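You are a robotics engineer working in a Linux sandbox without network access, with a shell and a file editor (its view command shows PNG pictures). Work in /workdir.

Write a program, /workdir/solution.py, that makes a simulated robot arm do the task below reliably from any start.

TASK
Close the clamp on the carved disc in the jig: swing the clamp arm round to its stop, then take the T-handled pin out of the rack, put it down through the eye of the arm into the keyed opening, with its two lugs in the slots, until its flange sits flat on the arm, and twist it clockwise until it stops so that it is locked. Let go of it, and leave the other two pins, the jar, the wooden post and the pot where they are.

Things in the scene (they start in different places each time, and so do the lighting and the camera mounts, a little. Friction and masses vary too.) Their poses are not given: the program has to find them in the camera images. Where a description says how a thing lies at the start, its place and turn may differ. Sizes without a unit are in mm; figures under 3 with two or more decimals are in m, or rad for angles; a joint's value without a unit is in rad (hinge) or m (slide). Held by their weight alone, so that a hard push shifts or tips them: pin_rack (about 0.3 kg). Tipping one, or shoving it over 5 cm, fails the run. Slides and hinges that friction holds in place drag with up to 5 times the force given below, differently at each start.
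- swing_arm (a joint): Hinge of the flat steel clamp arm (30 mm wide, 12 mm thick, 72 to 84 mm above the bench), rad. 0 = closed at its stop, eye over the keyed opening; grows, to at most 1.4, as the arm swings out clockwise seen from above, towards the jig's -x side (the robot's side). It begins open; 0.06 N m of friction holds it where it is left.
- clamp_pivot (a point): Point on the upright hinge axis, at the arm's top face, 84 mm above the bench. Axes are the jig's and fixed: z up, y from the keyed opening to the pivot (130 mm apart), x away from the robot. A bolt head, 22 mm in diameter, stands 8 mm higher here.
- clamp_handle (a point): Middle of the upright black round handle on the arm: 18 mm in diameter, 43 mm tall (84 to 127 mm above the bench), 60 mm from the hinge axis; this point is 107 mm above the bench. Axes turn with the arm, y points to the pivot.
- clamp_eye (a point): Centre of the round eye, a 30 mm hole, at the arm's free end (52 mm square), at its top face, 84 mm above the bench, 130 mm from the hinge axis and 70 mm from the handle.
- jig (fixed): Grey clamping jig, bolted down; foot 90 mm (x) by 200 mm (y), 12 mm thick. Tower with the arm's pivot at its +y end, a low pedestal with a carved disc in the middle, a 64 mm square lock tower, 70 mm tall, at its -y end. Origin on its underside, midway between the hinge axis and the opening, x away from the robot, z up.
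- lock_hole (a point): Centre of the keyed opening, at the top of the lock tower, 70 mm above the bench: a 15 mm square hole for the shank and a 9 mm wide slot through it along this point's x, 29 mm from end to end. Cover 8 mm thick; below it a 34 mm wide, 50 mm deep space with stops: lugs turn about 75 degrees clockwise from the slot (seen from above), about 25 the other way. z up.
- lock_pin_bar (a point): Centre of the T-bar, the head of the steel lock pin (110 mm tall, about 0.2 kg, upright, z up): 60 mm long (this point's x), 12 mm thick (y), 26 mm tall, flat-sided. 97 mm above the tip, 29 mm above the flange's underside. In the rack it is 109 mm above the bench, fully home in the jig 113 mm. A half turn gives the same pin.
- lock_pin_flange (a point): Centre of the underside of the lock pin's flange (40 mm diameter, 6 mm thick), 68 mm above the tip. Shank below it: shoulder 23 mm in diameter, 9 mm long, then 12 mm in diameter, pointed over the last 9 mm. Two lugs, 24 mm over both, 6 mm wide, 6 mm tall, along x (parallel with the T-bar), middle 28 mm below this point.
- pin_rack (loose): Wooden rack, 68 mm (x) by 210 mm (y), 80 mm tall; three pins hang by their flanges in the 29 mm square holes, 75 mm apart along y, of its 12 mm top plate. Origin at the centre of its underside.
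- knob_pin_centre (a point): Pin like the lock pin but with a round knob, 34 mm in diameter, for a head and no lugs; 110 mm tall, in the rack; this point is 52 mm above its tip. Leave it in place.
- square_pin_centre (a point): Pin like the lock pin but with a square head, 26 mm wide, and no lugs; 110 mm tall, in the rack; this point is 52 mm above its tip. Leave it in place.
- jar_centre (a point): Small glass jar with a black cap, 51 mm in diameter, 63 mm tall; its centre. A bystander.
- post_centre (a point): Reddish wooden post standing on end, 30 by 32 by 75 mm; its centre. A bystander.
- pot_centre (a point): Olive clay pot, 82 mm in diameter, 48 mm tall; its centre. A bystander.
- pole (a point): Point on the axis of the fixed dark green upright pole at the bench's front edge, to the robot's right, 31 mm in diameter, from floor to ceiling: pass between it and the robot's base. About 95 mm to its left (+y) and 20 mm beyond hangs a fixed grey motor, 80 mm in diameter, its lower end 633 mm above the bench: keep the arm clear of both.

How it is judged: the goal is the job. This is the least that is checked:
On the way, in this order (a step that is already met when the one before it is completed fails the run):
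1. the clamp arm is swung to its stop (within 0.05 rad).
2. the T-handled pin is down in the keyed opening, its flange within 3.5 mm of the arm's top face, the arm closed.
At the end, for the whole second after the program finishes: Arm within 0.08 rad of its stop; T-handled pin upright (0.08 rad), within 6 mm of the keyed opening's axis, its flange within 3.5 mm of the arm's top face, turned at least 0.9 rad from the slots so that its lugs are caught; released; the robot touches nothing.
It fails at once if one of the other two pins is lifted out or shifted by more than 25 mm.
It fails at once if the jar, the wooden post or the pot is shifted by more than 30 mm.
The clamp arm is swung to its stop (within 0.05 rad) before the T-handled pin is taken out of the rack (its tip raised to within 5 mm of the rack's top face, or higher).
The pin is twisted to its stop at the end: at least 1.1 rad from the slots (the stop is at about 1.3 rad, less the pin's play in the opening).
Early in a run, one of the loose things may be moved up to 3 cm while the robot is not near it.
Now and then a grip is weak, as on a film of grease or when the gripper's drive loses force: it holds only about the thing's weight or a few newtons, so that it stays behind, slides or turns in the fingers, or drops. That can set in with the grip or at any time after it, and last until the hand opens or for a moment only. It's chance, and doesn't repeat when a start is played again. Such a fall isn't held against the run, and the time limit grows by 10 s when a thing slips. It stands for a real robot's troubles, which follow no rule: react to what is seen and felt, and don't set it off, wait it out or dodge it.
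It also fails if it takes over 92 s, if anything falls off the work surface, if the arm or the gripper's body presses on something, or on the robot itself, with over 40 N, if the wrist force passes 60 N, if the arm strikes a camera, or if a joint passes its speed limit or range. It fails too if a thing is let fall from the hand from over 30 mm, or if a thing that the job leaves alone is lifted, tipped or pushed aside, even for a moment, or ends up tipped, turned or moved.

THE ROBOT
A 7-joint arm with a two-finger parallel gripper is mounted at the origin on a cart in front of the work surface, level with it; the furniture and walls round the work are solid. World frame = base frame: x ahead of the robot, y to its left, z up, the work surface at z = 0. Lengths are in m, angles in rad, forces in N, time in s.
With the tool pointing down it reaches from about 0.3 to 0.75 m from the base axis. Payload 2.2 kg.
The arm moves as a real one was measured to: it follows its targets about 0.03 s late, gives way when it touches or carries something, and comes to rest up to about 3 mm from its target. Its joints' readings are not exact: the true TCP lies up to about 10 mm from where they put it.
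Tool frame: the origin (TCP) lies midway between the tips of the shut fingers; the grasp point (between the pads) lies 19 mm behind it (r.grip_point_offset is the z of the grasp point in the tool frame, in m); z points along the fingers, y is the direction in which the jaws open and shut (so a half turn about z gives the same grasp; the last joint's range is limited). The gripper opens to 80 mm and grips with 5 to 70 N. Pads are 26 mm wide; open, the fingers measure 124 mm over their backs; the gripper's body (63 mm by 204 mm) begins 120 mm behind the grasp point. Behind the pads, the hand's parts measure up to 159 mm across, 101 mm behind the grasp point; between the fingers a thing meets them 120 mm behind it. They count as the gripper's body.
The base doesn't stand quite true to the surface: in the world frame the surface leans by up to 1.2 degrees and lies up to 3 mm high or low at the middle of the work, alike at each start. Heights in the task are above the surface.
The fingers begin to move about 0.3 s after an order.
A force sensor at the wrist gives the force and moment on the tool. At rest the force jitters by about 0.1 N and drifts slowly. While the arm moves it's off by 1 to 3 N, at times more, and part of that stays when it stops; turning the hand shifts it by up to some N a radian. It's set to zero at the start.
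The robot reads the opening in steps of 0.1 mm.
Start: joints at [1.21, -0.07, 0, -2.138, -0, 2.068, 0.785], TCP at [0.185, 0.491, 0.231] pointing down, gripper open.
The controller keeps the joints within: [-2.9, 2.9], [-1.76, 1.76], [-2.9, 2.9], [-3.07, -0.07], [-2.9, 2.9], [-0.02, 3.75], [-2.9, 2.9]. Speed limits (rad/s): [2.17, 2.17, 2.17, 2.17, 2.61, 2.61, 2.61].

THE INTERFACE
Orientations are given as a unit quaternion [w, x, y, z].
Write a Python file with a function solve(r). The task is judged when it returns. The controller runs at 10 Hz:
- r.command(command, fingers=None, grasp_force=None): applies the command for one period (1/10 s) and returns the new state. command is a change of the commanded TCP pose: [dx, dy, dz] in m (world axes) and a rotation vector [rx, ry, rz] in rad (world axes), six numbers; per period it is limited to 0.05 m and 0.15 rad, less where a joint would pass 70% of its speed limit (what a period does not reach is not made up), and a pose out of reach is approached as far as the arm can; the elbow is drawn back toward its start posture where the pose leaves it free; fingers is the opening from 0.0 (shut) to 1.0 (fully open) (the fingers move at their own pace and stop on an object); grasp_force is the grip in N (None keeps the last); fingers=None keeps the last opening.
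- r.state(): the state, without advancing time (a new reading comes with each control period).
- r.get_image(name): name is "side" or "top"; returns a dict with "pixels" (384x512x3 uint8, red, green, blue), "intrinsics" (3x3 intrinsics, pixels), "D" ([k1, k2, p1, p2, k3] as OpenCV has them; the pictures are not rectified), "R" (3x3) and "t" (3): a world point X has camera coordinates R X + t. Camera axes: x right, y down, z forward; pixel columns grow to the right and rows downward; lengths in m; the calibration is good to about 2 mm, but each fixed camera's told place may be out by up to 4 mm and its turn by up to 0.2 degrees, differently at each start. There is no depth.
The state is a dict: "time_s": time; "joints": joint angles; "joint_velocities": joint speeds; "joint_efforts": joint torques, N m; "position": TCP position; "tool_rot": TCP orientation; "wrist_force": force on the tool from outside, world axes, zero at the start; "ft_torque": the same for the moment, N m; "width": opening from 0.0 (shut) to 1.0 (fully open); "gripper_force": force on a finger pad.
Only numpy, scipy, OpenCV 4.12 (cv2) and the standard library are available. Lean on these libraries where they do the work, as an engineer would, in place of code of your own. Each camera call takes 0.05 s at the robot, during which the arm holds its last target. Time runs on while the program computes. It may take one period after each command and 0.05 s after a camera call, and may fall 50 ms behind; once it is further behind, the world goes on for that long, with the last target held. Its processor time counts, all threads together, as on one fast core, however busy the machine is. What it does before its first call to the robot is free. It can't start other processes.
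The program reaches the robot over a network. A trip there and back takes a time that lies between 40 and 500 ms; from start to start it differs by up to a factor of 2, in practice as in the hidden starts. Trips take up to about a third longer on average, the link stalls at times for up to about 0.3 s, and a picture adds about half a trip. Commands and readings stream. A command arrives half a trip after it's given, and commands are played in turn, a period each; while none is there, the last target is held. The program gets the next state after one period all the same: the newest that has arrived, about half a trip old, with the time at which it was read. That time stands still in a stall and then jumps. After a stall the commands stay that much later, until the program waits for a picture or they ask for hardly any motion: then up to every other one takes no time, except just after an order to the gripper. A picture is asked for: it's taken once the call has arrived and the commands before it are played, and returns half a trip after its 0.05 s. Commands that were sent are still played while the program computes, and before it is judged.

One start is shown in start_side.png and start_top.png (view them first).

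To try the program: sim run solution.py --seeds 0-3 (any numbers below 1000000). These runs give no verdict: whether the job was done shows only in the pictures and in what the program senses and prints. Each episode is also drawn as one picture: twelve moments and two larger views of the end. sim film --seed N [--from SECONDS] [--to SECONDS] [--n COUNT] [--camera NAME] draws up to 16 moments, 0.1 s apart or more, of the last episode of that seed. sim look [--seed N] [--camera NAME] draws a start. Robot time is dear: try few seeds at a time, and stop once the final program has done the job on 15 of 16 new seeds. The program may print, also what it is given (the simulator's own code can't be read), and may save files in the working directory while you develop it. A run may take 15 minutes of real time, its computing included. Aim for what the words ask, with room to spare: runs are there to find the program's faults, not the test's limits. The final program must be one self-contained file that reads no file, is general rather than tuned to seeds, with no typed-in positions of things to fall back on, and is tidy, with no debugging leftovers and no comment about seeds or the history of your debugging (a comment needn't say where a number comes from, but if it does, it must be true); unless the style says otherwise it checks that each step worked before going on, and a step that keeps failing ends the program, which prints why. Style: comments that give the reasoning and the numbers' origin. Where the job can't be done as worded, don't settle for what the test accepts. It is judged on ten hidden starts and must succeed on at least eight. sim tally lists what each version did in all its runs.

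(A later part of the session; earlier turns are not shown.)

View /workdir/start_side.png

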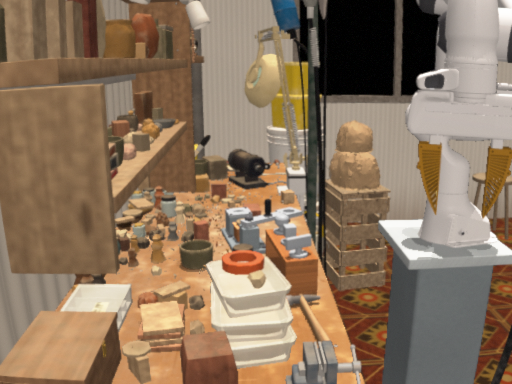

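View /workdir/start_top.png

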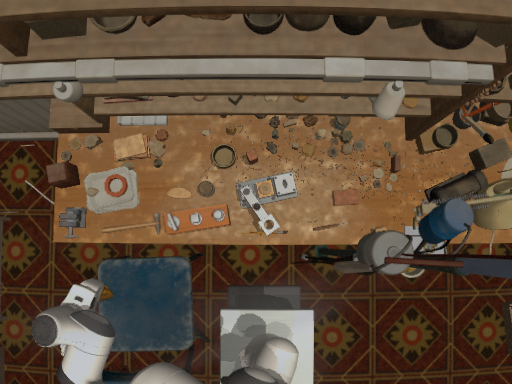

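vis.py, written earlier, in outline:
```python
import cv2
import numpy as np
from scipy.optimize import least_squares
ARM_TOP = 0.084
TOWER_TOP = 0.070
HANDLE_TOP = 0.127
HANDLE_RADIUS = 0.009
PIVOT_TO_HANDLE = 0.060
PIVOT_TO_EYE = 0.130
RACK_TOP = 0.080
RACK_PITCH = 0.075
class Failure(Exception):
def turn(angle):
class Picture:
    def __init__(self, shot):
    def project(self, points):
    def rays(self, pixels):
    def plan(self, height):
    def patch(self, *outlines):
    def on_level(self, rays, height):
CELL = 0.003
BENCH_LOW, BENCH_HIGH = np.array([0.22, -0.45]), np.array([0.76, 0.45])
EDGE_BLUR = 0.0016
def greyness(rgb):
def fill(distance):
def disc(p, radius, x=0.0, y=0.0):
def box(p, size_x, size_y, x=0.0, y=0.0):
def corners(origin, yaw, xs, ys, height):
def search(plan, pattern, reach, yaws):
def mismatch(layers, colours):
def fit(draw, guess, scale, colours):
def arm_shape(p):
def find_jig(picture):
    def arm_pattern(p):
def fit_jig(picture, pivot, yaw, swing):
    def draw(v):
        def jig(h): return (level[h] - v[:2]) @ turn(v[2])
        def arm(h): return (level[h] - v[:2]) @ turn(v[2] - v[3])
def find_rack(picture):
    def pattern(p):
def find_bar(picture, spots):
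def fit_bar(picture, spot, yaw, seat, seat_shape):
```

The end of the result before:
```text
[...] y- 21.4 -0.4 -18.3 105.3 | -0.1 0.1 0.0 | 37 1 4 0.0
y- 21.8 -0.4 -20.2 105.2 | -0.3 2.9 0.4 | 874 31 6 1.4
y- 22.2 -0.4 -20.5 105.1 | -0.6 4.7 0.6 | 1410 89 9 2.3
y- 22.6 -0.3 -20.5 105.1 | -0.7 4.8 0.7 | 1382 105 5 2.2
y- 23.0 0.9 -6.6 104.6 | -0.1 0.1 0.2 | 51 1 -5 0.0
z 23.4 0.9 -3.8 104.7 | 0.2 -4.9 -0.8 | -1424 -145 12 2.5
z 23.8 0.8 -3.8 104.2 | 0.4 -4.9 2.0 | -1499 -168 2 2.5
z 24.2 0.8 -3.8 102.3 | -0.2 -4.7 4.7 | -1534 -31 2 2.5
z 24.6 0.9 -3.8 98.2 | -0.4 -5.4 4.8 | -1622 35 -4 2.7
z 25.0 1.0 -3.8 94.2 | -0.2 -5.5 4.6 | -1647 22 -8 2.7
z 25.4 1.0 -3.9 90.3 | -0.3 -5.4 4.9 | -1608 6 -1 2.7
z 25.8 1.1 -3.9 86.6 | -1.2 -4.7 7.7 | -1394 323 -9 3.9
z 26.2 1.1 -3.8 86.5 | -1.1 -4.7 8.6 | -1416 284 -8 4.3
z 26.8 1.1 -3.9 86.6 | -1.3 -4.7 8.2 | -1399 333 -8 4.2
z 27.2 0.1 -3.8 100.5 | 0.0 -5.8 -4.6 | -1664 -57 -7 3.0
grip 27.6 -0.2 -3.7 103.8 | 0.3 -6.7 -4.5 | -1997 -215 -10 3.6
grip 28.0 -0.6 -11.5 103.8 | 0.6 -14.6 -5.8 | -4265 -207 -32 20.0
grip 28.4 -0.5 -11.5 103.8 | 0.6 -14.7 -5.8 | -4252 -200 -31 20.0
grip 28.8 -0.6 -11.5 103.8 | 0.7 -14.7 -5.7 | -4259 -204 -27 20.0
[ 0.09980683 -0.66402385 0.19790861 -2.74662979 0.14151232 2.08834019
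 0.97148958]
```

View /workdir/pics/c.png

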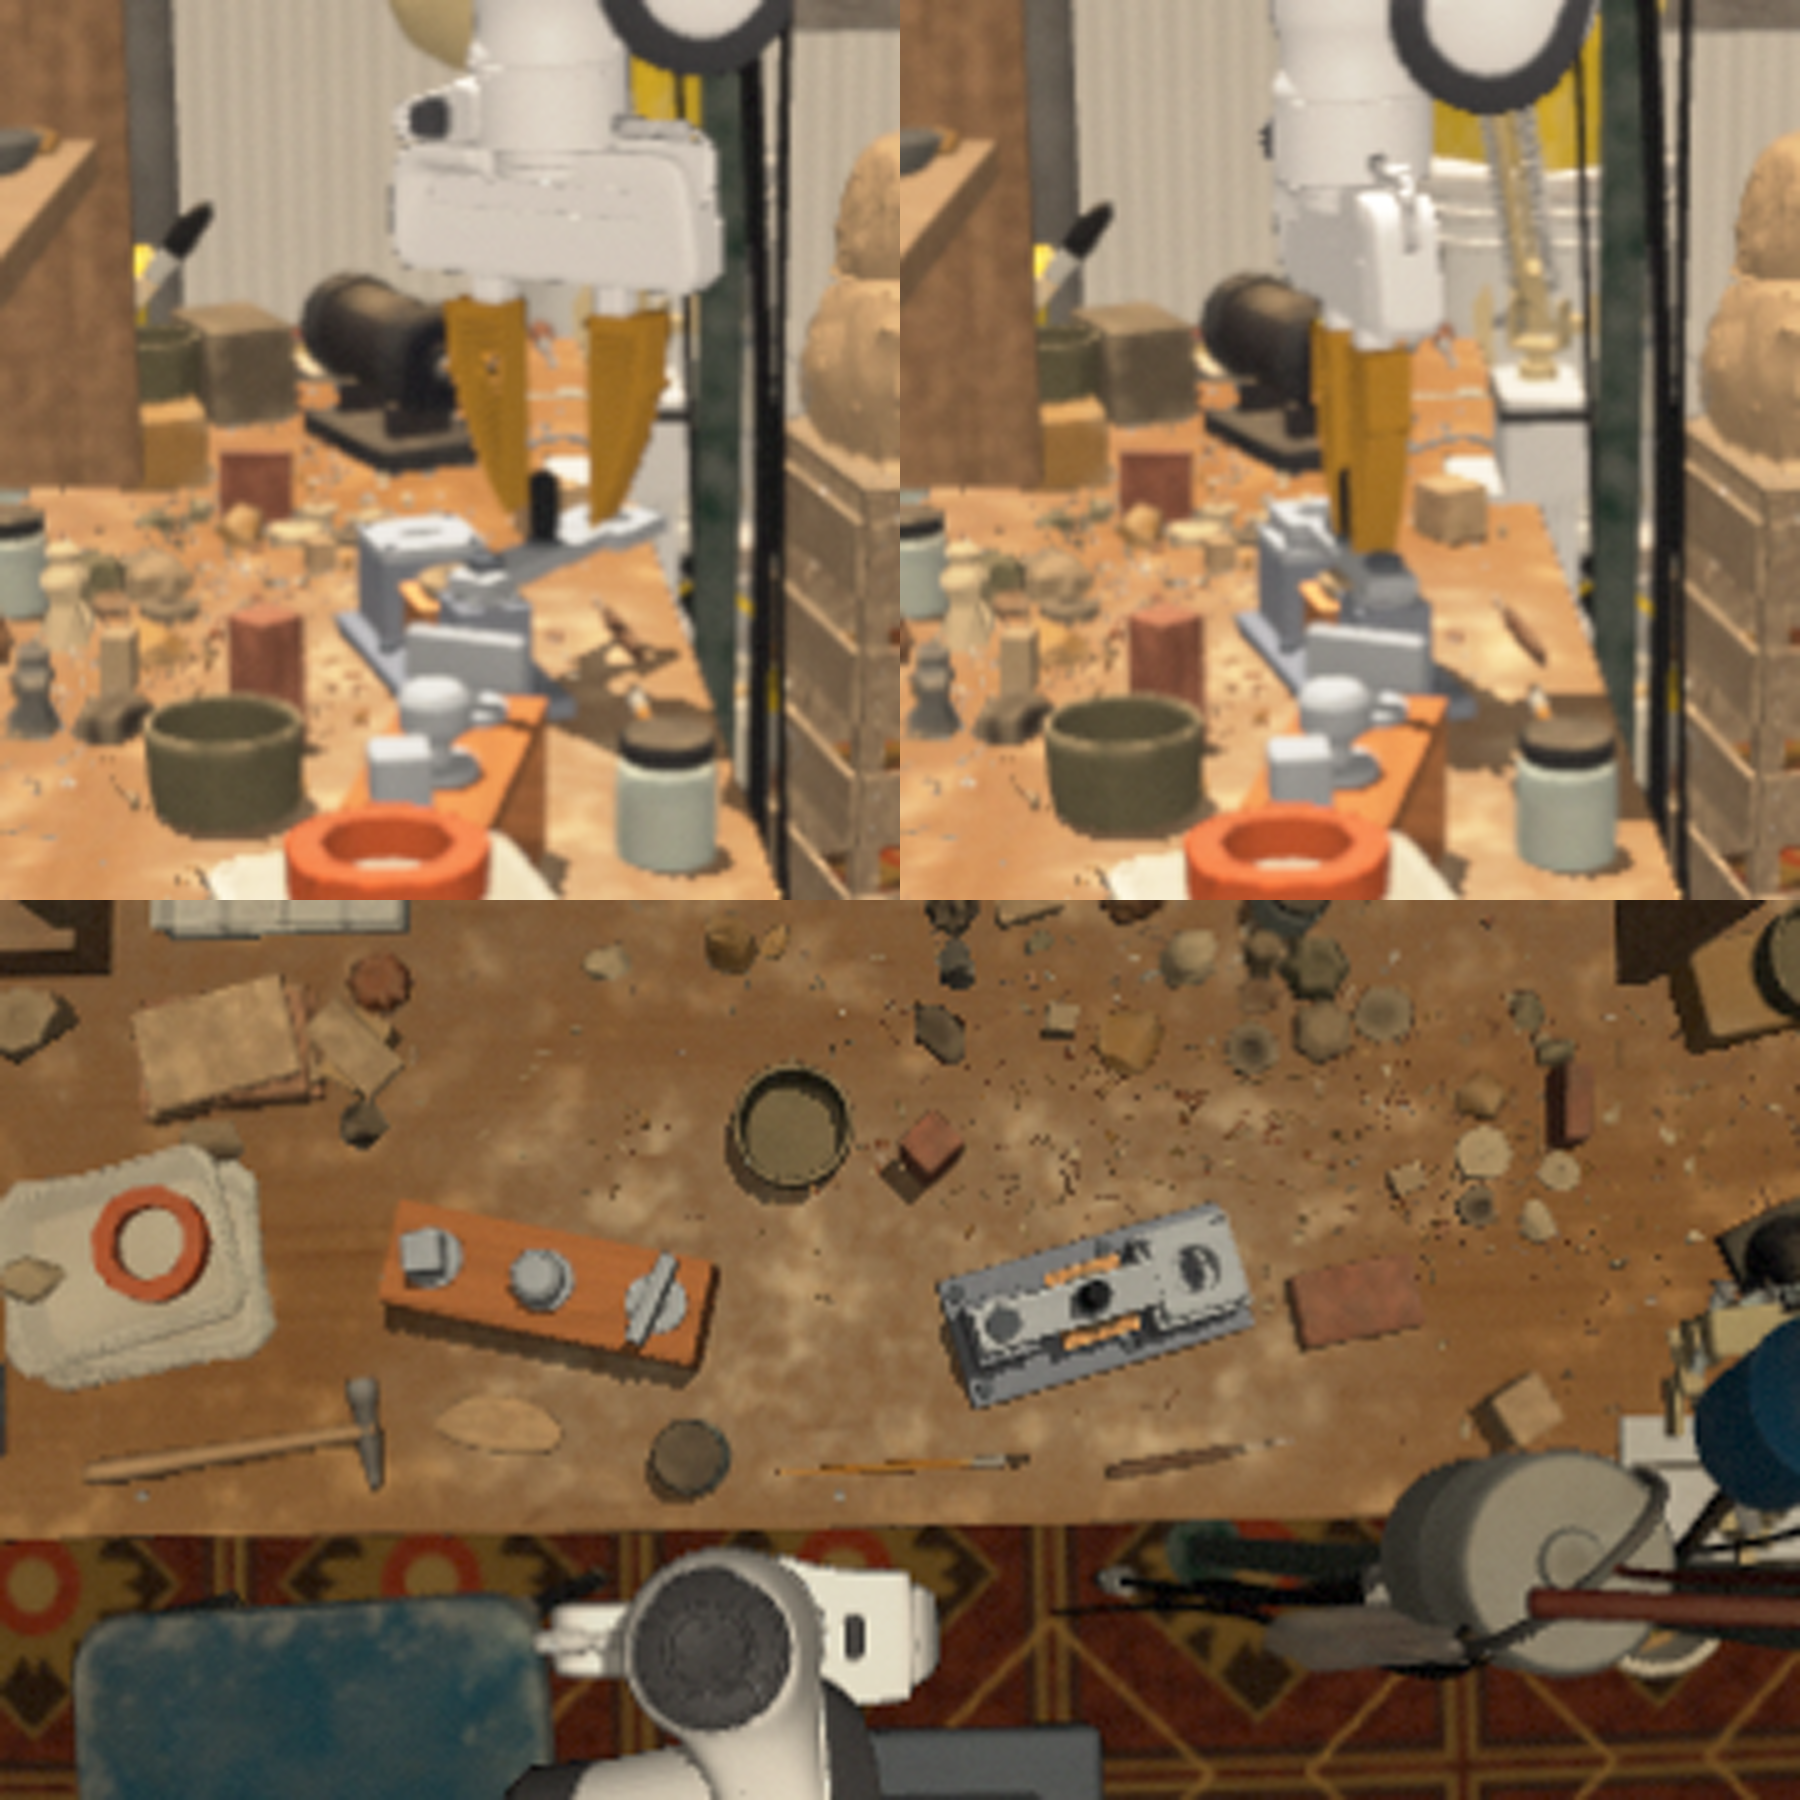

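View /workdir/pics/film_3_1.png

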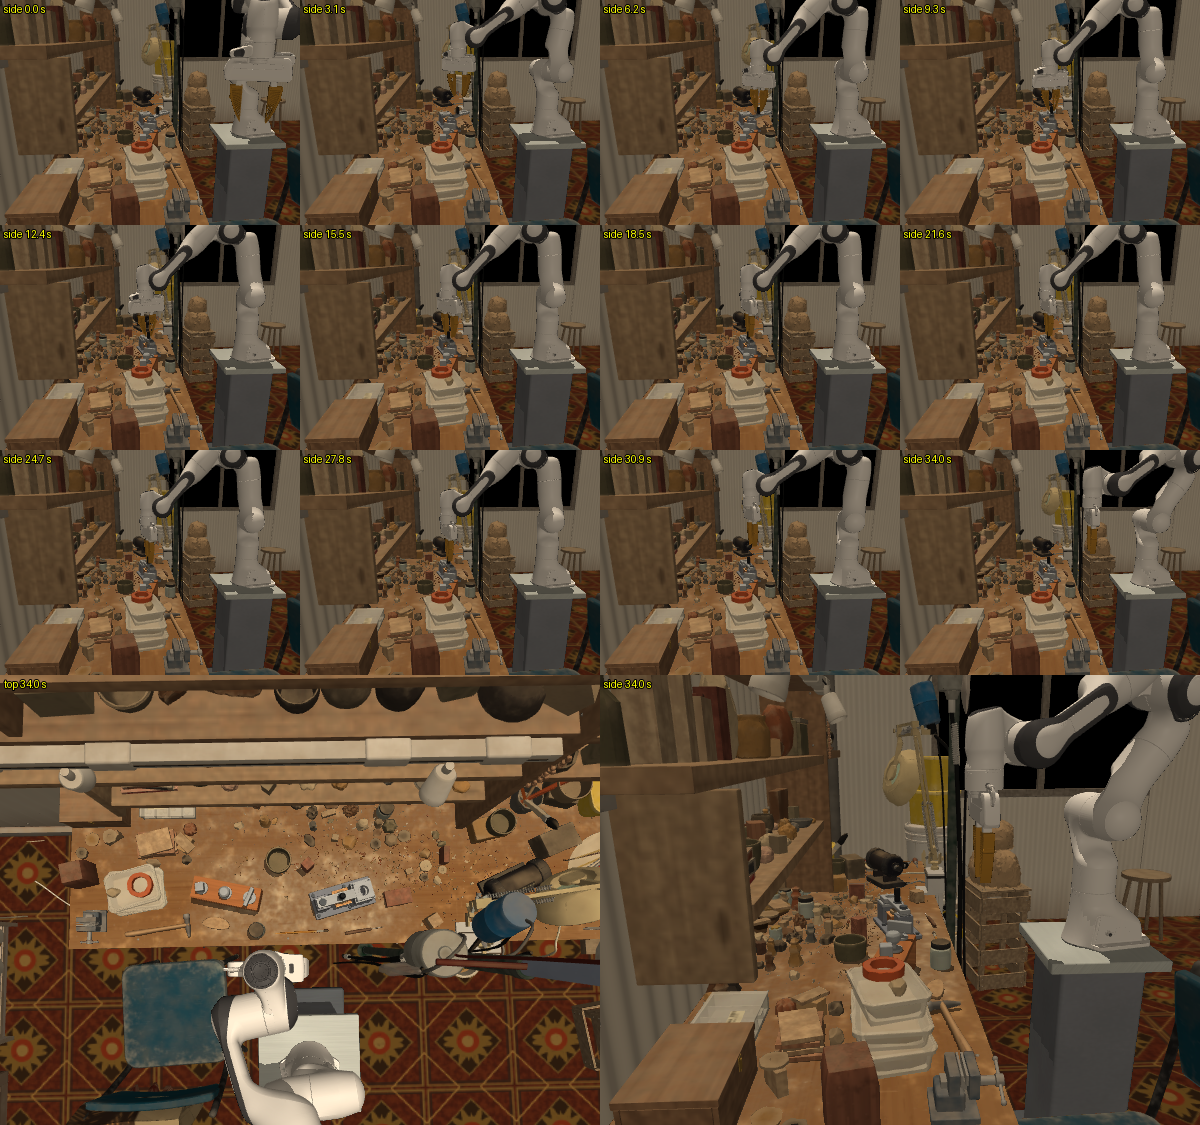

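```bash
cd /workdir; cat > ctl.py <<'E'

from scipy.spatial.transform import Rotation
PERIOD = 0.1
MAX_OPENING = 0.080
UP = np.array([0.0, 0.0, 1.0])
STIFFNESS = 1100.0
FINGER_FLEX = 0.00007
TRAVEL_HEIGHT = 0.165
LOOKOUT = np.array([0.32, 0.10, 0.18])

def axes(yaw):
    return np.array([np.cos(yaw), np.sin(yaw), 0.0]), np.array([-np.sin(yaw), np.cos(yaw), 0.0])

def at(xy, height):
    return np.array([xy[0], xy[1], height])

class Hand:
    def __init__(self, r):
        self.r = r
        self.state = r.state()
        self.goal = self.position
        self.rotation = Rotation.from_quat(np.roll(self.state["tool_rot"], -1))
        x = self.rotation.apply([1, 0, 0])
        self.yaw = np.arctan2(x[1], x[0])
        self.opening, self.squeeze = MAX_OPENING, 20.0
        self.force_zero, self.moment_zero = np.zeros(3), np.zeros(3)

    @property
    def position(self): return np.array(self.state["position"])
    @property
    def force(self): return self.state["wrist_force"] - self.force_zero
    @property
    def moment(self): return self.state["ft_torque"] - self.moment_zero
    @property
    def width(self): return self.state["width"] * MAX_OPENING
    @property
    def true_yaw(self):
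        return self.yaw + (Rotation.from_quat(np.roll(self.state["tool_rot"], -1)) * self.rotation.inv()).as_rotvec()[2]

    def step(self, goal=None, yaw=None):
        goal = self.goal if goal is None else np.array(goal)
        self.yaw = self.yaw if yaw is None else yaw
        rotation = Rotation.from_euler("xz", [np.pi, self.yaw])
        change = np.r_[goal - self.goal, (rotation * self.rotation.inv()).as_rotvec()]
        self.goal, self.rotation = goal, rotation
        self.state = self.r.command(change, fingers=self.opening / MAX_OPENING, grasp_force=self.squeeze)

    def wait(self, seconds):
        end = self.state["time_s"] + seconds - 0.01
        while self.state["time_s"] < end:
            self.step()

    def move(self, goal, yaw=None, speed=0.3, limit=15.0):
        start, start_yaw = self.goal, self.yaw
        yaw = self.yaw if yaw is None else yaw
        distance = np.linalg.norm(goal - start)
        seconds = max(distance / speed, abs(yaw - start_yaw) / 0.9, 2 * np.sqrt(distance), PERIOD)
        n = int(np.ceil(seconds / PERIOD))
        for share in (1 - np.cos(np.pi * np.arange(1, n + 1) / n)) / 2:
            self.step(start + share * (goal - start), start_yaw + share * (yaw - start_yaw))
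            if np.linalg.norm(self.force) > limit and self.force @ (goal - start) < 0:
                self.step(self.position)
                return False
        return True

    def settle(self):
        self.wait(0.4)
        wanted, self.goal = self.goal, self.position
        self.move(wanted)
        self.tare()

    def tare(self):
        readings = []
        for _ in range(3):
            self.step()
            readings.append([self.state["wrist_force"], self.state["ft_torque"]])
        self.force_zero, self.moment_zero = np.mean(readings, 0)

    def give(self, deadband=0.7):
        side = self.force * [1, 1, 0]
        size = np.linalg.norm(side)
        return side / (size + 1e-9) * min(max(size - deadband, 0) * 0.25 / STIFFNESS, 0.003)

    def jaws(self, opening, squeeze=20.0, yielding=None):
        self.opening, self.squeeze = opening, squeeze
        start = self.state["time_s"]
        while True:
            before = self.state
            self.step(None if yielding is None else self.goal + yielding * (self.give() @ yielding))
            elapsed = self.state["time_s"] - start
            still = self.state["time_s"] > before["time_s"] and abs(self.state["width"] - before["width"]) < 0.004
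            done = abs(self.width - opening) < 0.002 or (opening == 0 and self.state["gripper_force"] > 0.7 * squeeze)
            if still and done or elapsed > 2.0:
                return

    def touch(self, direction, distance, force=3.0, speed=0.015, yielding=False):
        start = self.position
        while (self.position - start) @ direction < distance:
            if -self.force @ direction > force:
                return self.position
            self.step(self.goal + direction * speed * PERIOD + (self.give() if yielding else 0))
        return None

    def look(self, name):
        return Picture(self.r.get_image(name))


class Job:
    def __init__(self, r):
        self.hand = Hand(r)
        self.pivot, self.yaw, self.swing, _ = find_jig(self.hand.look("top"))
        self.offset = np.zeros(3)

    def on_arm(self, radius, swing, height):
        return at(self.pivot, height) - radius * axes(self.yaw - swing)[1] + self.offset

    def pinch(self, swing):
        hand = self.hand
        along = axes(self.yaw - swing)[1]
        hand.jaws(0, 12, yielding=along)
        for _ in range(12):
            hand.step(hand.goal + along * (hand.give() @ along))
            if abs(hand.force @ along) < 1.5: break
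        print('pinch', hand.width, hand.force)
        self.offset += along * ((hand.position - self.on_arm(PIVOT_TO_HANDLE, swing, 0)) @ along)

    def close_arm(self):
        hand = self.hand
        H = 0.098
        handle = lambda swing, h=H: self.on_arm(PIVOT_TO_HANDLE, swing, h)
        yaw = self.yaw - self.swing
        hand.opening = 0.064
        hand.move(handle(self.swing, 0.18), yaw)
        hand.move(handle(self.swing), speed=0.06, limit=5)
        hand.settle()
        self.pinch(self.swing)
        hand.jaws(0.06)
        hand.move(handle(self.swing), yaw + np.pi / 2)
        across = axes(yaw)[0]
        for _ in range(30):
            if hand.state["gripper_force"] > 0.15: break
            hand.step(hand.goal + 0.002 * across)
        lead = hand.width / 2 - HANDLE_RADIUS
        self.offset += across * ((hand.position - handle(self.swing)) @ across - lead - 0.001)
        print('offset open', self.offset, hand.state['time_s'])
        for swing in np.arange(self.swing - 0.12, 0.03, -0.05):
            hand.step(handle(swing) + lead * axes(self.yaw - swing)[0], self.yaw - swing + np.pi / 2)
        across = axes(self.yaw)[0]
        hand.step(yaw=self.yaw + np.pi / 2)
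        stop = hand.touch(across, 0.03, force=9)
        self.offset += across * ((stop - handle(0)) @ across - lead + FINGER_FLEX * (hand.force @ across))
        hand.move(handle(0))
        hand.opening = 0.04
        hand.move(handle(0), self.yaw)
        hand.settle()
        self.pinch(0)
        hand.jaws(0.034)
        top = hand.touch(-UP, 0.035)
        self.offset[2] = top[2] - ARM_TOP
        print('offset closed', self.offset, hand.state['time_s'])
        hand.move(handle(0, TRAVEL_HEIGHT))

    def survey(self):
        self.hand.move(LOOKOUT, np.pi * round(self.hand.yaw / np.pi))
        return self.hand.look("top")

    def run(self):
        hand = self.hand
        print('jig', self.pivot, self.yaw, self.swing)
        self.close_arm()
        picture = self.survey()
        hand.look("side")
        print('closed', fit_jig(picture, self.pivot, self.yaw, 0))
        _, c, ry = find_rack(picture)
        _, spot, by = max(find_bar(picture, [c + turn(ry) @ [0, k * RACK_PITCH] for k in (-1, 0, 1)]), key=lambda f: f[0])
        bar, by = fit_bar(picture, spot, by, RACK_TOP, lambda p: box((p - c) @ turn(ry), .068, .21))
        print('bar', bar, by)
        hand.move(at(bar, 0.15) + self.offset, by)
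        hand.move(at(bar, 0.135) + self.offset)
        hand.settle()
        hand.move(at(bar, 0.102) + self.offset, speed=0.04, limit=4)
        flange = hand.touch(-UP, 0.04, force=2)
        print('flange', flange - self.offset - at(bar, .086))
        hand.move(at(hand.goal, flange[2] + 0.002))
        hand.jaws(0, 45, yielding=axes(by)[1])
        print('grip', hand.width, hand.force, hand.position - flange)
        reach = 0.074 + hand.position[2] - flange[2]
        print('lift', hand.touch(UP, 0.035, force=5, speed=0.025, yielding=True))
        hand.move(at(hand.goal, 0.22))
        hand.move(at(self.on_arm(PIVOT_TO_EYE, 0, 0), 0.22), self.yaw)
        hand.wait(.2);hand.look("side")
        hole = self.on_arm(PIVOT_TO_EYE, 0, ARM_TOP + reach)
        hand.move(hole + 0.01 * UP)
        print('weight', hand.force, hand.width)
        hand.settle()
        hand.look("side")
        end = hand.touch(-UP, 0.09, force=6, speed=0.02, yielding=True)
        print('in', ((end - hole)[:2] @ turn(self.yaw)), end[2] - hole[2] + 0.068, hand.state['time_s'])
        if abs(end[2] - hole[2] + 0.068) > 0.004: return
        hand.move(at(hand.goal, end[2] - 0.001))
        while hand.yaw > self.yaw - 1.7 and hand.moment[2] < 0.35:
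            hand.step(hand.goal + hand.give(), hand.yaw - (0.06 if hand.yaw > self.yaw - 1.05 else 0.02))
        print('twist', self.yaw - hand.true_yaw, self.yaw - hand.yaw, hand.moment, hand.state['joints'])
        hand.step(yaw=hand.true_yaw)
        hand.wait(0.3)
        hand.jaws(0.034)
        hand.move(at(hand.goal, TRAVEL_HEIGHT))
        picture = self.survey()
        h = self.pivot + turn(self.yaw) @ [0, -PIVOT_TO_EYE]
        b, y = fit_bar(picture, h, self.yaw - 1.25, ARM_TOP, lambda p: box((p - h) @ turn(self.yaw), .052, .052))
        print('final', b - h, self.yaw - y)

def solve(r):
    np.set_printoptions(precision=4, suppress=True)
    Job(r).run()
E
cat > wrap.py <<'E'

_solve = solve
def solve(r):
    import pickle, sys, hashlib, traceback
    log, ims = [], []
    def where():
        f = sys._getframe(2); n = []
        while f and f.f_code.co_name != 'solve': n.append(f.f_code.co_name); f = f.f_back
        return '/'.join(x for x in n[::-1] if x not in ('step', 'run'))
    class P:
        grip_point_offset = r.grip_point_offset
        def state(s): return r.state()
        def command(s, c, fingers=None, grasp_force=None):
            w = where()
            if 'inject' in globals(): c, fingers, grasp_force = inject(w, r.state(), c, fingers, grasp_force)
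            st = r.command(c, fingers=fingers, grasp_force=grasp_force); log.append((w, np.array(c), fingers, grasp_force, st)); return st
        def get_image(s, n):
            im = r.get_image(n); ims.append((n, where(), r.state(), im)); return im
    try: _solve(P())
    except Exception: print(traceback.format_exc())
    finally:
        key = hashlib.md5(ims[0][3]['t'].tobytes()).hexdigest()[:6]
        pickle.dump((log, ims), open(f'data/r_{key}.pkl', 'wb')); print('KEY', key)
E
cat > go.sh <<'E'
#!/bin/bash
# go.sh seeds files...
s=$1; shift; cat "$@" wrap.py > dev.py; sim run dev.py --seeds $s > out.txt; cat out.txt >> all_out.txt
awk '/^seed [0-9]+:/{s=$2;sub(":","",s)} /KEY/{system("mv data/r_"$2".pkl data/s"s".pkl")}' out.txt; grep -v KEY out.txt
E
chmod +x go.sh
cat > show.py <<'E'
import pickle,sys,numpy as np
from scipy.spatial.transform import Rotation as Ro
log,ims=pickle.load(open(f'data/s{sys.argv[1]}.pkl','rb')); a,b=float(sys.argv[2]),float(sys.argv[3]); k=int(sys.argv[4]) if len(sys.argv)>4 else 1
f=lambda v,p=1:' '.join(f'{x:.{p}f}' for x in v)
for i,(w,c,fi,g,s) in enumerate(log):
    if a<=s['time_s']<=b and i%k==0:
        x=Ro.from_quat(s['tool_rot'],scalar_first=True).apply([1,0,0])
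        print(f"{s['time_s']:.1f} {w[-22:]}",f(s['position']*1e3),'y%.3f'%np.arctan2(x[1],x[0]),'F',f(s['wrist_force']),'M',f(s['ft_torque'],2),'w%.1f g%.1f'%(s['width']*80,s['gripper_force']))
E
time ./go.sh 1-3 vis.py ctl.py
```

```text
seed 1: ran (44.6 s, 0.35 s of it while the program computed)
  peaks (forces smoothed over 0.04 s; joint_speed as a share of its limit): {'wrist_N': 12.43, 'joint_speed': 0.67}
  printed:
    jig [ 0.498  -0.0441] 0.26731228808914126 0.9143319502748058
    pinch 0.015333167701863354 [-1.3327 -0.4587  1.517 ]
    offset open [ 0.0083 -0.0099  0.    ] 10.8417
    pinch 0.015553788819875779 [ 0.2185 -0.9699  0.41  ]
    offset closed [ 0.009  -0.01    0.0028] 19.1333
    closed (array([ 0.4975, -0.0439]), np.float64(0.2694848869278628), np.float64(0.004391180269019669))
    bar [0.5161 0.179 ] -0.4171465910942029
    flange [-0.0007 -0.0008  0.002 ]
    grip 0.010148571428571429 [-0.0531  0.285   0.1375] [0.0006 0.0009 0.0018]
    lift None
    weight [-0.3486 -0.876  -3.9693] 0.010148571428571429
    in [0.0001 0.0002] -0.00027726113755841 36.1667
    twist 1.393853251622824 1.4200000000000004 [-0.065   0.0093  0.4252] [-0.2397  0.2312 -0.0828 -2.1304  0.0282  2.3602  1.5711]
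    final [-0.0008  0.0006] 1.2721050936233962
seed 2: ran (45.33 s, 0.33 s of it while the program computed)
  peaks (forces smoothed over 0.04 s; joint_speed as a share of its limit): {'wrist_N': 12.21, 'joint_speed': 0.64}
  printed:
    jig [ 0.5033 -0.0327] 0.2367695124585547 0.8666959693571347
    pinch 0.01566409937888199 [-2.0465 -0.0159  2.0612]
    offset open [ 0.0022 -0.0054  0.    ] 10.6667
    pinch 0.015553788819875779 [ 0.1302 -0.6364  1.1141]
    offset closed [ 0.003  -0.0058  0.0028] 19.0667
    closed (array([ 0.5034, -0.0327]), np.float64(0.23127693881317068), np.float64(-0.0035616109565479786))
    bar [0.6354 0.1588] -0.19423099436936986
    flange [-0.0011 -0.0004  0.0033]
    grip 0.01025888198757764 [-0.0123  0.0029  0.1221] [0.0007 0.0004 0.0016]
    lift None
    weight [ 0.4117 -0.7438 -3.5414] 0.01025888198757764
    in [-0.0002  0.0005] -0.0003393094690927745 36.7
    twist 1.4034318217560202 1.4400000000000006 [ 0.0576 -0.0015  0.4819] [-0.2246  0.2088 -0.0755 -2.1637  0.0244  2.3712  1.6357]
    final [-0.0001  0.0001] 1.2903693801884637
seed 3: ran (44.32 s, 0.34 s of it while the program computed)
  peaks (forces smoothed over 0.04 s; joint_speed as a share of its limit): {'wrist_N': 11.48, 'joint_speed': 0.56}
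  printed:
    jig [0.5218 0.0472] 0.05568015236251682 0.7984975957834283
    pinch 0.01566409937888199 [0.9006 0.9376 0.8062]
    offset open [0.0062 0.0013 0.    ] 10.325
    pinch 0.01566409937888199 [ 0.0699 -1.1798  0.0366]
    offset closed [0.0069 0.0005 0.0035] 18.7167
    closed (array([0.5219, 0.0472]), np.float64(0.05501204249761901), np.float64(0.005578292478391038))
    bar [0.5705 0.1676] 0.015518653527518782
    flange [-0.0008 -0.0007  0.0019]
    grip 0.01025888198757764 [-0.1589  0.3055  0.1477] [0.0006 0.0005 0.0016]
    lift None
    weight [ 0.1426 -0.3633 -3.5761] 0.01025888198757764
    in [-0.0004  0.0001] -0.0006906208905116257 35.6667
    twist 1.3927511085830366 1.4200000000000006 [ 0.1267 -0.1556  0.3747] [-0.0887  0.1576 -0.0629 -2.2349  0.0156  2.3918  1.9599]
    final [-0.0001 -0.0009] 1.2862028678663096
seed 1 drawn, picture: /workdir/pics/film_6_1.png
seed 2 drawn, picture: /workdir/pics/film_6_2.png
seed 3 drawn, picture: /workdir/pics/film_6_3.png
3 run

real	0m51.704s
user	0m0.043s
sys	0m0.026s
```

```bash
cd /workdir; ls . data; python3 show.py 1 26 41 2; python3 - <<'E'
import pickle,cv2,numpy as np
from vis import *
rows=[]
for k in (1,2):
  t=[]
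  for s in (1,2,3):
    log,ims=pickle.load(open(f'data/s{s}.pkl','rb'))
    n,w,st,im=[i for i in ims if i[0]=='side'][k]
    u=Picture(im).project(st['position']-[0,0,.03])[0]
    t.append(cv2.resize(cv2.getRectSubPix(im['pixels'],(70,80),tuple(np.round(u)+.5)),None,fx=8,fy=8,interpolation=cv2.INTER_CUBIC))
  rows.append(np.hstack(t))
cv2.imwrite('pics/c.png',np.vstack(rows)[...,::-1])
E
```

View /workdir/pics/c.png

```text
.:
all_out.txt
crop.py
ctl.py
data
dev.py
go.sh
grab.py
looks
out.txt
pics
pl.py
probe.py
rng.py
show.py
start_side.png
start_top.png
tv.py
vis.py
wrap.py

data:
g_1799214904111123446.pkl
g_1799214904462197737.pkl
probe.pkl
s1.pkl
s2.pkl
s3.pkl
26.2 jaws 525.0 168.4 92.5 y-0.419 F -0.4 0.1 -0.1 M 0.09 -0.01 -0.00 w33.9 g0.0
26.4 jaws 525.0 168.6 92.5 y-0.419 F -0.5 0.3 0.2 M 0.14 -0.04 0.00 w17.5 g0.0
26.6 jaws 525.0 169.1 92.7 y-0.419 F -0.6 0.6 0.3 M 0.32 0.00 -0.00 w10.1 g45.0
26.8 touch 525.0 169.1 92.9 y-0.419 F -0.1 1.2 -3.0 M 0.43 -0.15 -0.01 w10.1 g45.0
27.0 touch 525.0 169.1 97.8 y-0.419 F -0.3 1.2 -2.6 M 0.36 -0.09 -0.01 w10.1 g45.0
27.2 touch 524.6 168.6 102.9 y-0.419 F -0.7 0.1 -2.8 M 0.09 -0.02 -0.01 w10.1 g45.0
27.4 touch 524.9 168.4 107.8 y-0.419 F -0.4 0.4 -2.5 M 0.11 -0.04 0.00 w10.1 g45.0
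27.6 touch 524.7 168.4 112.8 y-0.419 F -0.6 0.3 -2.6 M 0.10 -0.03 -0.00 w10.1 g45.0
27.8 touch 524.8 168.4 117.8 y-0.419 F -0.6 0.3 -2.5 M 0.10 -0.03 -0.01 w10.1 g45.0
28.0 touch 524.8 168.4 122.6 y-0.419 F -0.5 0.2 -2.6 M 0.11 -0.03 -0.01 w10.1 g45.0
28.2 touch 524.9 168.4 127.8 y-0.419 F -0.5 0.2 -2.6 M 0.11 -0.03 -0.01 w10.1 g45.0
28.4 move 525.0 168.4 133.8 y-0.419 F -0.5 -0.1 -3.5 M 0.11 -0.02 -0.01 w10.1 g45.0
28.6 move 526.4 168.7 168.5 y-0.419 F 0.1 -0.3 -3.1 M 0.12 -0.08 0.00 w10.1 g45.0
28.8 move 524.6 168.5 212.2 y-0.419 F -0.4 0.1 -0.4 M 0.09 0.00 0.00 w10.1 g45.0
29.0 move 524.3 166.0 219.9 y-0.409 F -0.5 1.5 -2.0 M 0.29 -0.02 -0.00 w10.1 g45.0
29.2 move 527.5 128.0 217.7 y-0.330 F -0.8 1.9 -2.6 M 0.36 -0.10 0.01 w10.1 g45.0
29.4 move 530.1 46.4 219.3 y-0.177 F -0.9 1.5 -2.5 M 0.17 -0.03 -0.01 w10.1 g45.0
29.6 move 532.3 -40.7 218.8 y-0.008 F 0.3 -0.1 -3.2 M 0.04 0.03 -0.01 w10.1 g45.0
29.8 move 536.1 -123.6 218.5 y0.149 F -1.3 -0.6 -2.2 M -0.11 -0.03 -0.01 w10.1 g45.0
30.0 move 539.1 -174.7 218.0 y0.248 F 0.3 -1.7 -2.9 M -0.26 -0.02 0.02 w10.1 g45.0
30.2 wait 540.1 -181.7 218.4 y0.268 F -0.5 -0.1 -2.5 M -0.04 -0.01 0.00 w10.1 g45.0
30.6 move 539.9 -179.7 217.2 y0.266 F 0.1 -0.1 -1.7 M 0.04 -0.02 -0.00 w10.1 g45.0
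30.8 move 538.8 -179.9 193.2 y0.265 F -1.6 -0.1 -2.4 M 0.01 -0.01 -0.00 w10.1 g45.0
31.0 settle/wait 539.9 -180.1 168.9 y0.266 F 0.0 -0.0 -4.2 M 0.04 -0.04 -0.00 w10.1 g45.0
31.2 settle/wait 541.0 -180.3 171.4 y0.265 F -0.4 -0.0 -2.0 M 0.01 -0.01 0.00 w10.1 g45.0
31.4 settle/move 540.7 -179.6 171.1 y0.266 F -0.3 -0.2 -2.5 M 0.02 -0.02 0.00 w10.1 g45.0
31.6 settle/tare 541.8 -179.0 172.2 y0.267 F -0.1 -0.1 -2.5 M 0.03 -0.04 0.00 w10.1 g45.0
32.0 touch 541.6 -179.1 172.1 y0.267 F -0.4 0.1 -2.6 M 0.01 0.00 0.01 w10.1 g45.0
32.2 touch 540.4 -178.4 170.2 y0.267 F -0.5 0.1 -2.2 M 0.03 0.04 0.00 w10.1 g45.0
32.4 touch 540.7 -178.7 165.5 y0.267 F -0.2 0.2 -2.7 M 0.01 -0.02 0.00 w10.1 g45.0
32.6 touch 540.6 -178.6 161.9 y0.267 F -0.2 -0.1 -2.4 M 0.01 -0.02 -0.00 w10.1 g45.0
32.8 touch 540.6 -178.6 157.7 y0.267 F -0.6 0.1 -2.3 M 0.01 -0.02 -0.00 w10.1 g45.0
33.0 touch 540.6 -178.6 153.8 y0.267 F -0.5 -0.1 -2.0 M 0.02 -0.01 0.00 w10.1 g45.0
33.2 touch 540.6 -178.6 149.9 y0.267 F -0.4 0.1 -2.3 M 0.02 -0.01 0.00 w10.1 g45.0
33.4 touch 540.6 -178.6 146.0 y0.267 F -0.4 -0.0 -2.3 M 0.01 -0.01 0.01 w10.1 g45.0
33.6 touch 540.7 -178.8 141.9 y0.268 F -0.5 -0.1 -2.2 M -0.12 -0.05 0.01 w10.1 g45.0
33.8 touch 540.8 -179.5 138.1 y0.267 F 0.3 -0.8 -2.4 M -0.28 -0.09 -0.00 w10.1 g45.0
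34.0 touch 540.9 -179.5 134.0 y0.267 F 0.1 -1.1 -2.4 M -0.30 -0.10 -0.00 w10.1 g45.0
34.2 touch 540.9 -179.5 130.1 y0.267 F -0.0 -0.8 -2.5 M -0.25 -0.09 -0.00 w10.1 g45.0
34.4 touch 540.8 -179.5 125.9 y0.267 F -0.3 -0.9 -2.2 M -0.20 -0.07 0.01 w10.1 g45.0
34.6 touch 540.8 -179.5 122.0 y0.267 F -0.3 -0.5 -2.1 M -0.18 -0.06 0.01 w10.1 g45.0
34.8 touch 540.8 -179.5 118.0 y0.267 F -0.2 -0.7 -2.5 M -0.16 -0.06 0.01 w10.1 g45.0
35.0 touch 540.8 -179.4 114.0 y0.267 F -0.2 -0.7 -2.1 M -0.14 -0.05 -0.00 w10.1 g45.0
35.2 touch 540.8 -179.4 110.0 y0.267 F -0.3 -0.6 -2.2 M -0.13 -0.06 0.01 w10.1 g45.0
35.4 touch 540.8 -179.4 106.0 y0.267 F -0.3 -0.3 -2.4 M -0.12 -0.05 0.00 w10.1 g45.0
35.6 touch 540.8 -179.4 102.2 y0.267 F -0.0 -0.5 -2.3 M -0.13 -0.05 0.01 w10.1 g45.0
35.8 touch 540.8 -179.3 98.0 y0.267 F -0.2 -0.3 -2.1 M -0.10 -0.04 -0.01 w10.1 g45.0
36.0 touch 541.0 -179.3 94.6 y0.267 F -0.9 -0.0 1.3 M -0.01 0.09 -0.01 w10.1 g45.0
36.2 touch 541.5 -179.3 94.4 y0.267 F -1.8 0.5 6.6 M 0.08 0.36 -0.01 w10.1 g45.0
36.4 move 542.1 -179.5 94.4 y0.267 F -1.8 0.3 6.3 M 0.08 0.34 -0.01 w10.1 g45.0
36.6  542.1 -179.7 94.6 y0.218 F -0.1 0.2 0.0 M -0.00 -0.11 -0.01 w10.1 g45.0
36.8  541.9 -180.2 94.6 y0.094 F 0.3 0.3 -0.3 M 0.06 -0.08 0.02 w10.1 g45.0
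37.0  541.9 -180.0 94.6 y-0.026 F -0.4 0.6 -0.2 M 0.09 -0.09 0.01 w10.1 g45.0
37.2  541.8 -180.0 94.6 y-0.141 F -0.4 0.4 -0.6 M 0.10 -0.07 0.01 w10.1 g45.0
37.4  541.7 -179.9 94.6 y-0.261 F -0.6 0.7 -0.4 M 0.15 -0.05 0.01 w10.1 g45.0
37.6  541.6 -179.8 94.6 y-0.386 F -0.5 0.6 -0.4 M 0.17 -0.02 0.01 w10.1 g45.0
37.8  541.6 -179.8 94.6 y-0.506 F -0.6 0.3 -0.6 M 0.18 -0.01 0.00 w10.1 g45.0
38.0  541.5 -179.8 94.7 y-0.622 F -0.9 0.6 -0.3 M 0.18 -0.01 0.01 w10.1 g45.0
38.2  541.5 -179.8 94.7 y-0.747 F -0.5 0.6 -0.4 M 0.18 -0.00 0.01 w10.1 g45.0
38.4  541.5 -179.4 94.7 y-0.830 F -0.9 0.2 0.2 M 0.17 0.02 0.01 w10.1 g45.0
38.6  541.5 -179.4 94.7 y-0.870 F -1.2 0.1 0.9 M 0.08 0.21 0.02 w10.1 g45.0
38.8  541.2 -179.5 94.7 y-0.909 F -1.7 0.0 1.9 M 0.04 0.33 0.02 w10.1 g45.0
39.0  541.0 -179.6 94.7 y-0.951 F -1.9 0.1 1.3 M 0.08 0.35 0.02 w10.1 g45.0
39.2  540.7 -179.6 94.7 y-0.989 F -1.9 0.2 1.0 M -0.01 0.30 0.01 w10.1 g45.0
39.4  540.3 -179.5 94.7 y-1.029 F -1.4 0.0 0.4 M -0.07 0.14 0.03 w10.1 g45.0
39.6  540.2 -179.4 94.7 y-1.070 F -1.0 -0.1 0.3 M -0.07 0.01 0.15 w10.3 g45.0
39.8  540.2 -179.4 94.7 y-1.108 F -0.7 -0.0 0.4 M -0.05 -0.03 0.32 w10.3 g45.1
40.0  540.2 -179.3 94.7 y-1.145 F -0.9 -0.2 0.4 M -0.01 -0.01 0.47 w10.5 g45.4
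40.2 wait 540.2 -179.3 94.7 y-1.124 F -0.7 -0.1 0.4 M -0.01 -0.08 0.36 w10.4 g45.2
40.4 jaws 540.2 -179.3 94.7 y-1.124 F -0.9 -0.7 0.3 M -0.19 -0.01 0.17 w11.1 g19.6
40.6 jaws 540.2 -179.4 94.7 y-1.124 F -0.8 -0.2 0.5 M -0.08 -0.03 0.25 w11.1 g20.3
40.8 jaws 540.2 -179.3 94.7 y-1.127 F -0.6 0.4 0.2 M 0.05 -0.05 -0.01 w18.0 g0.0
41.0 jaws 540.4 -178.6 94.7 y-1.127 F -0.5 0.5 0.3 M 0.10 -0.07 -0.01 w33.2 g0.0
```

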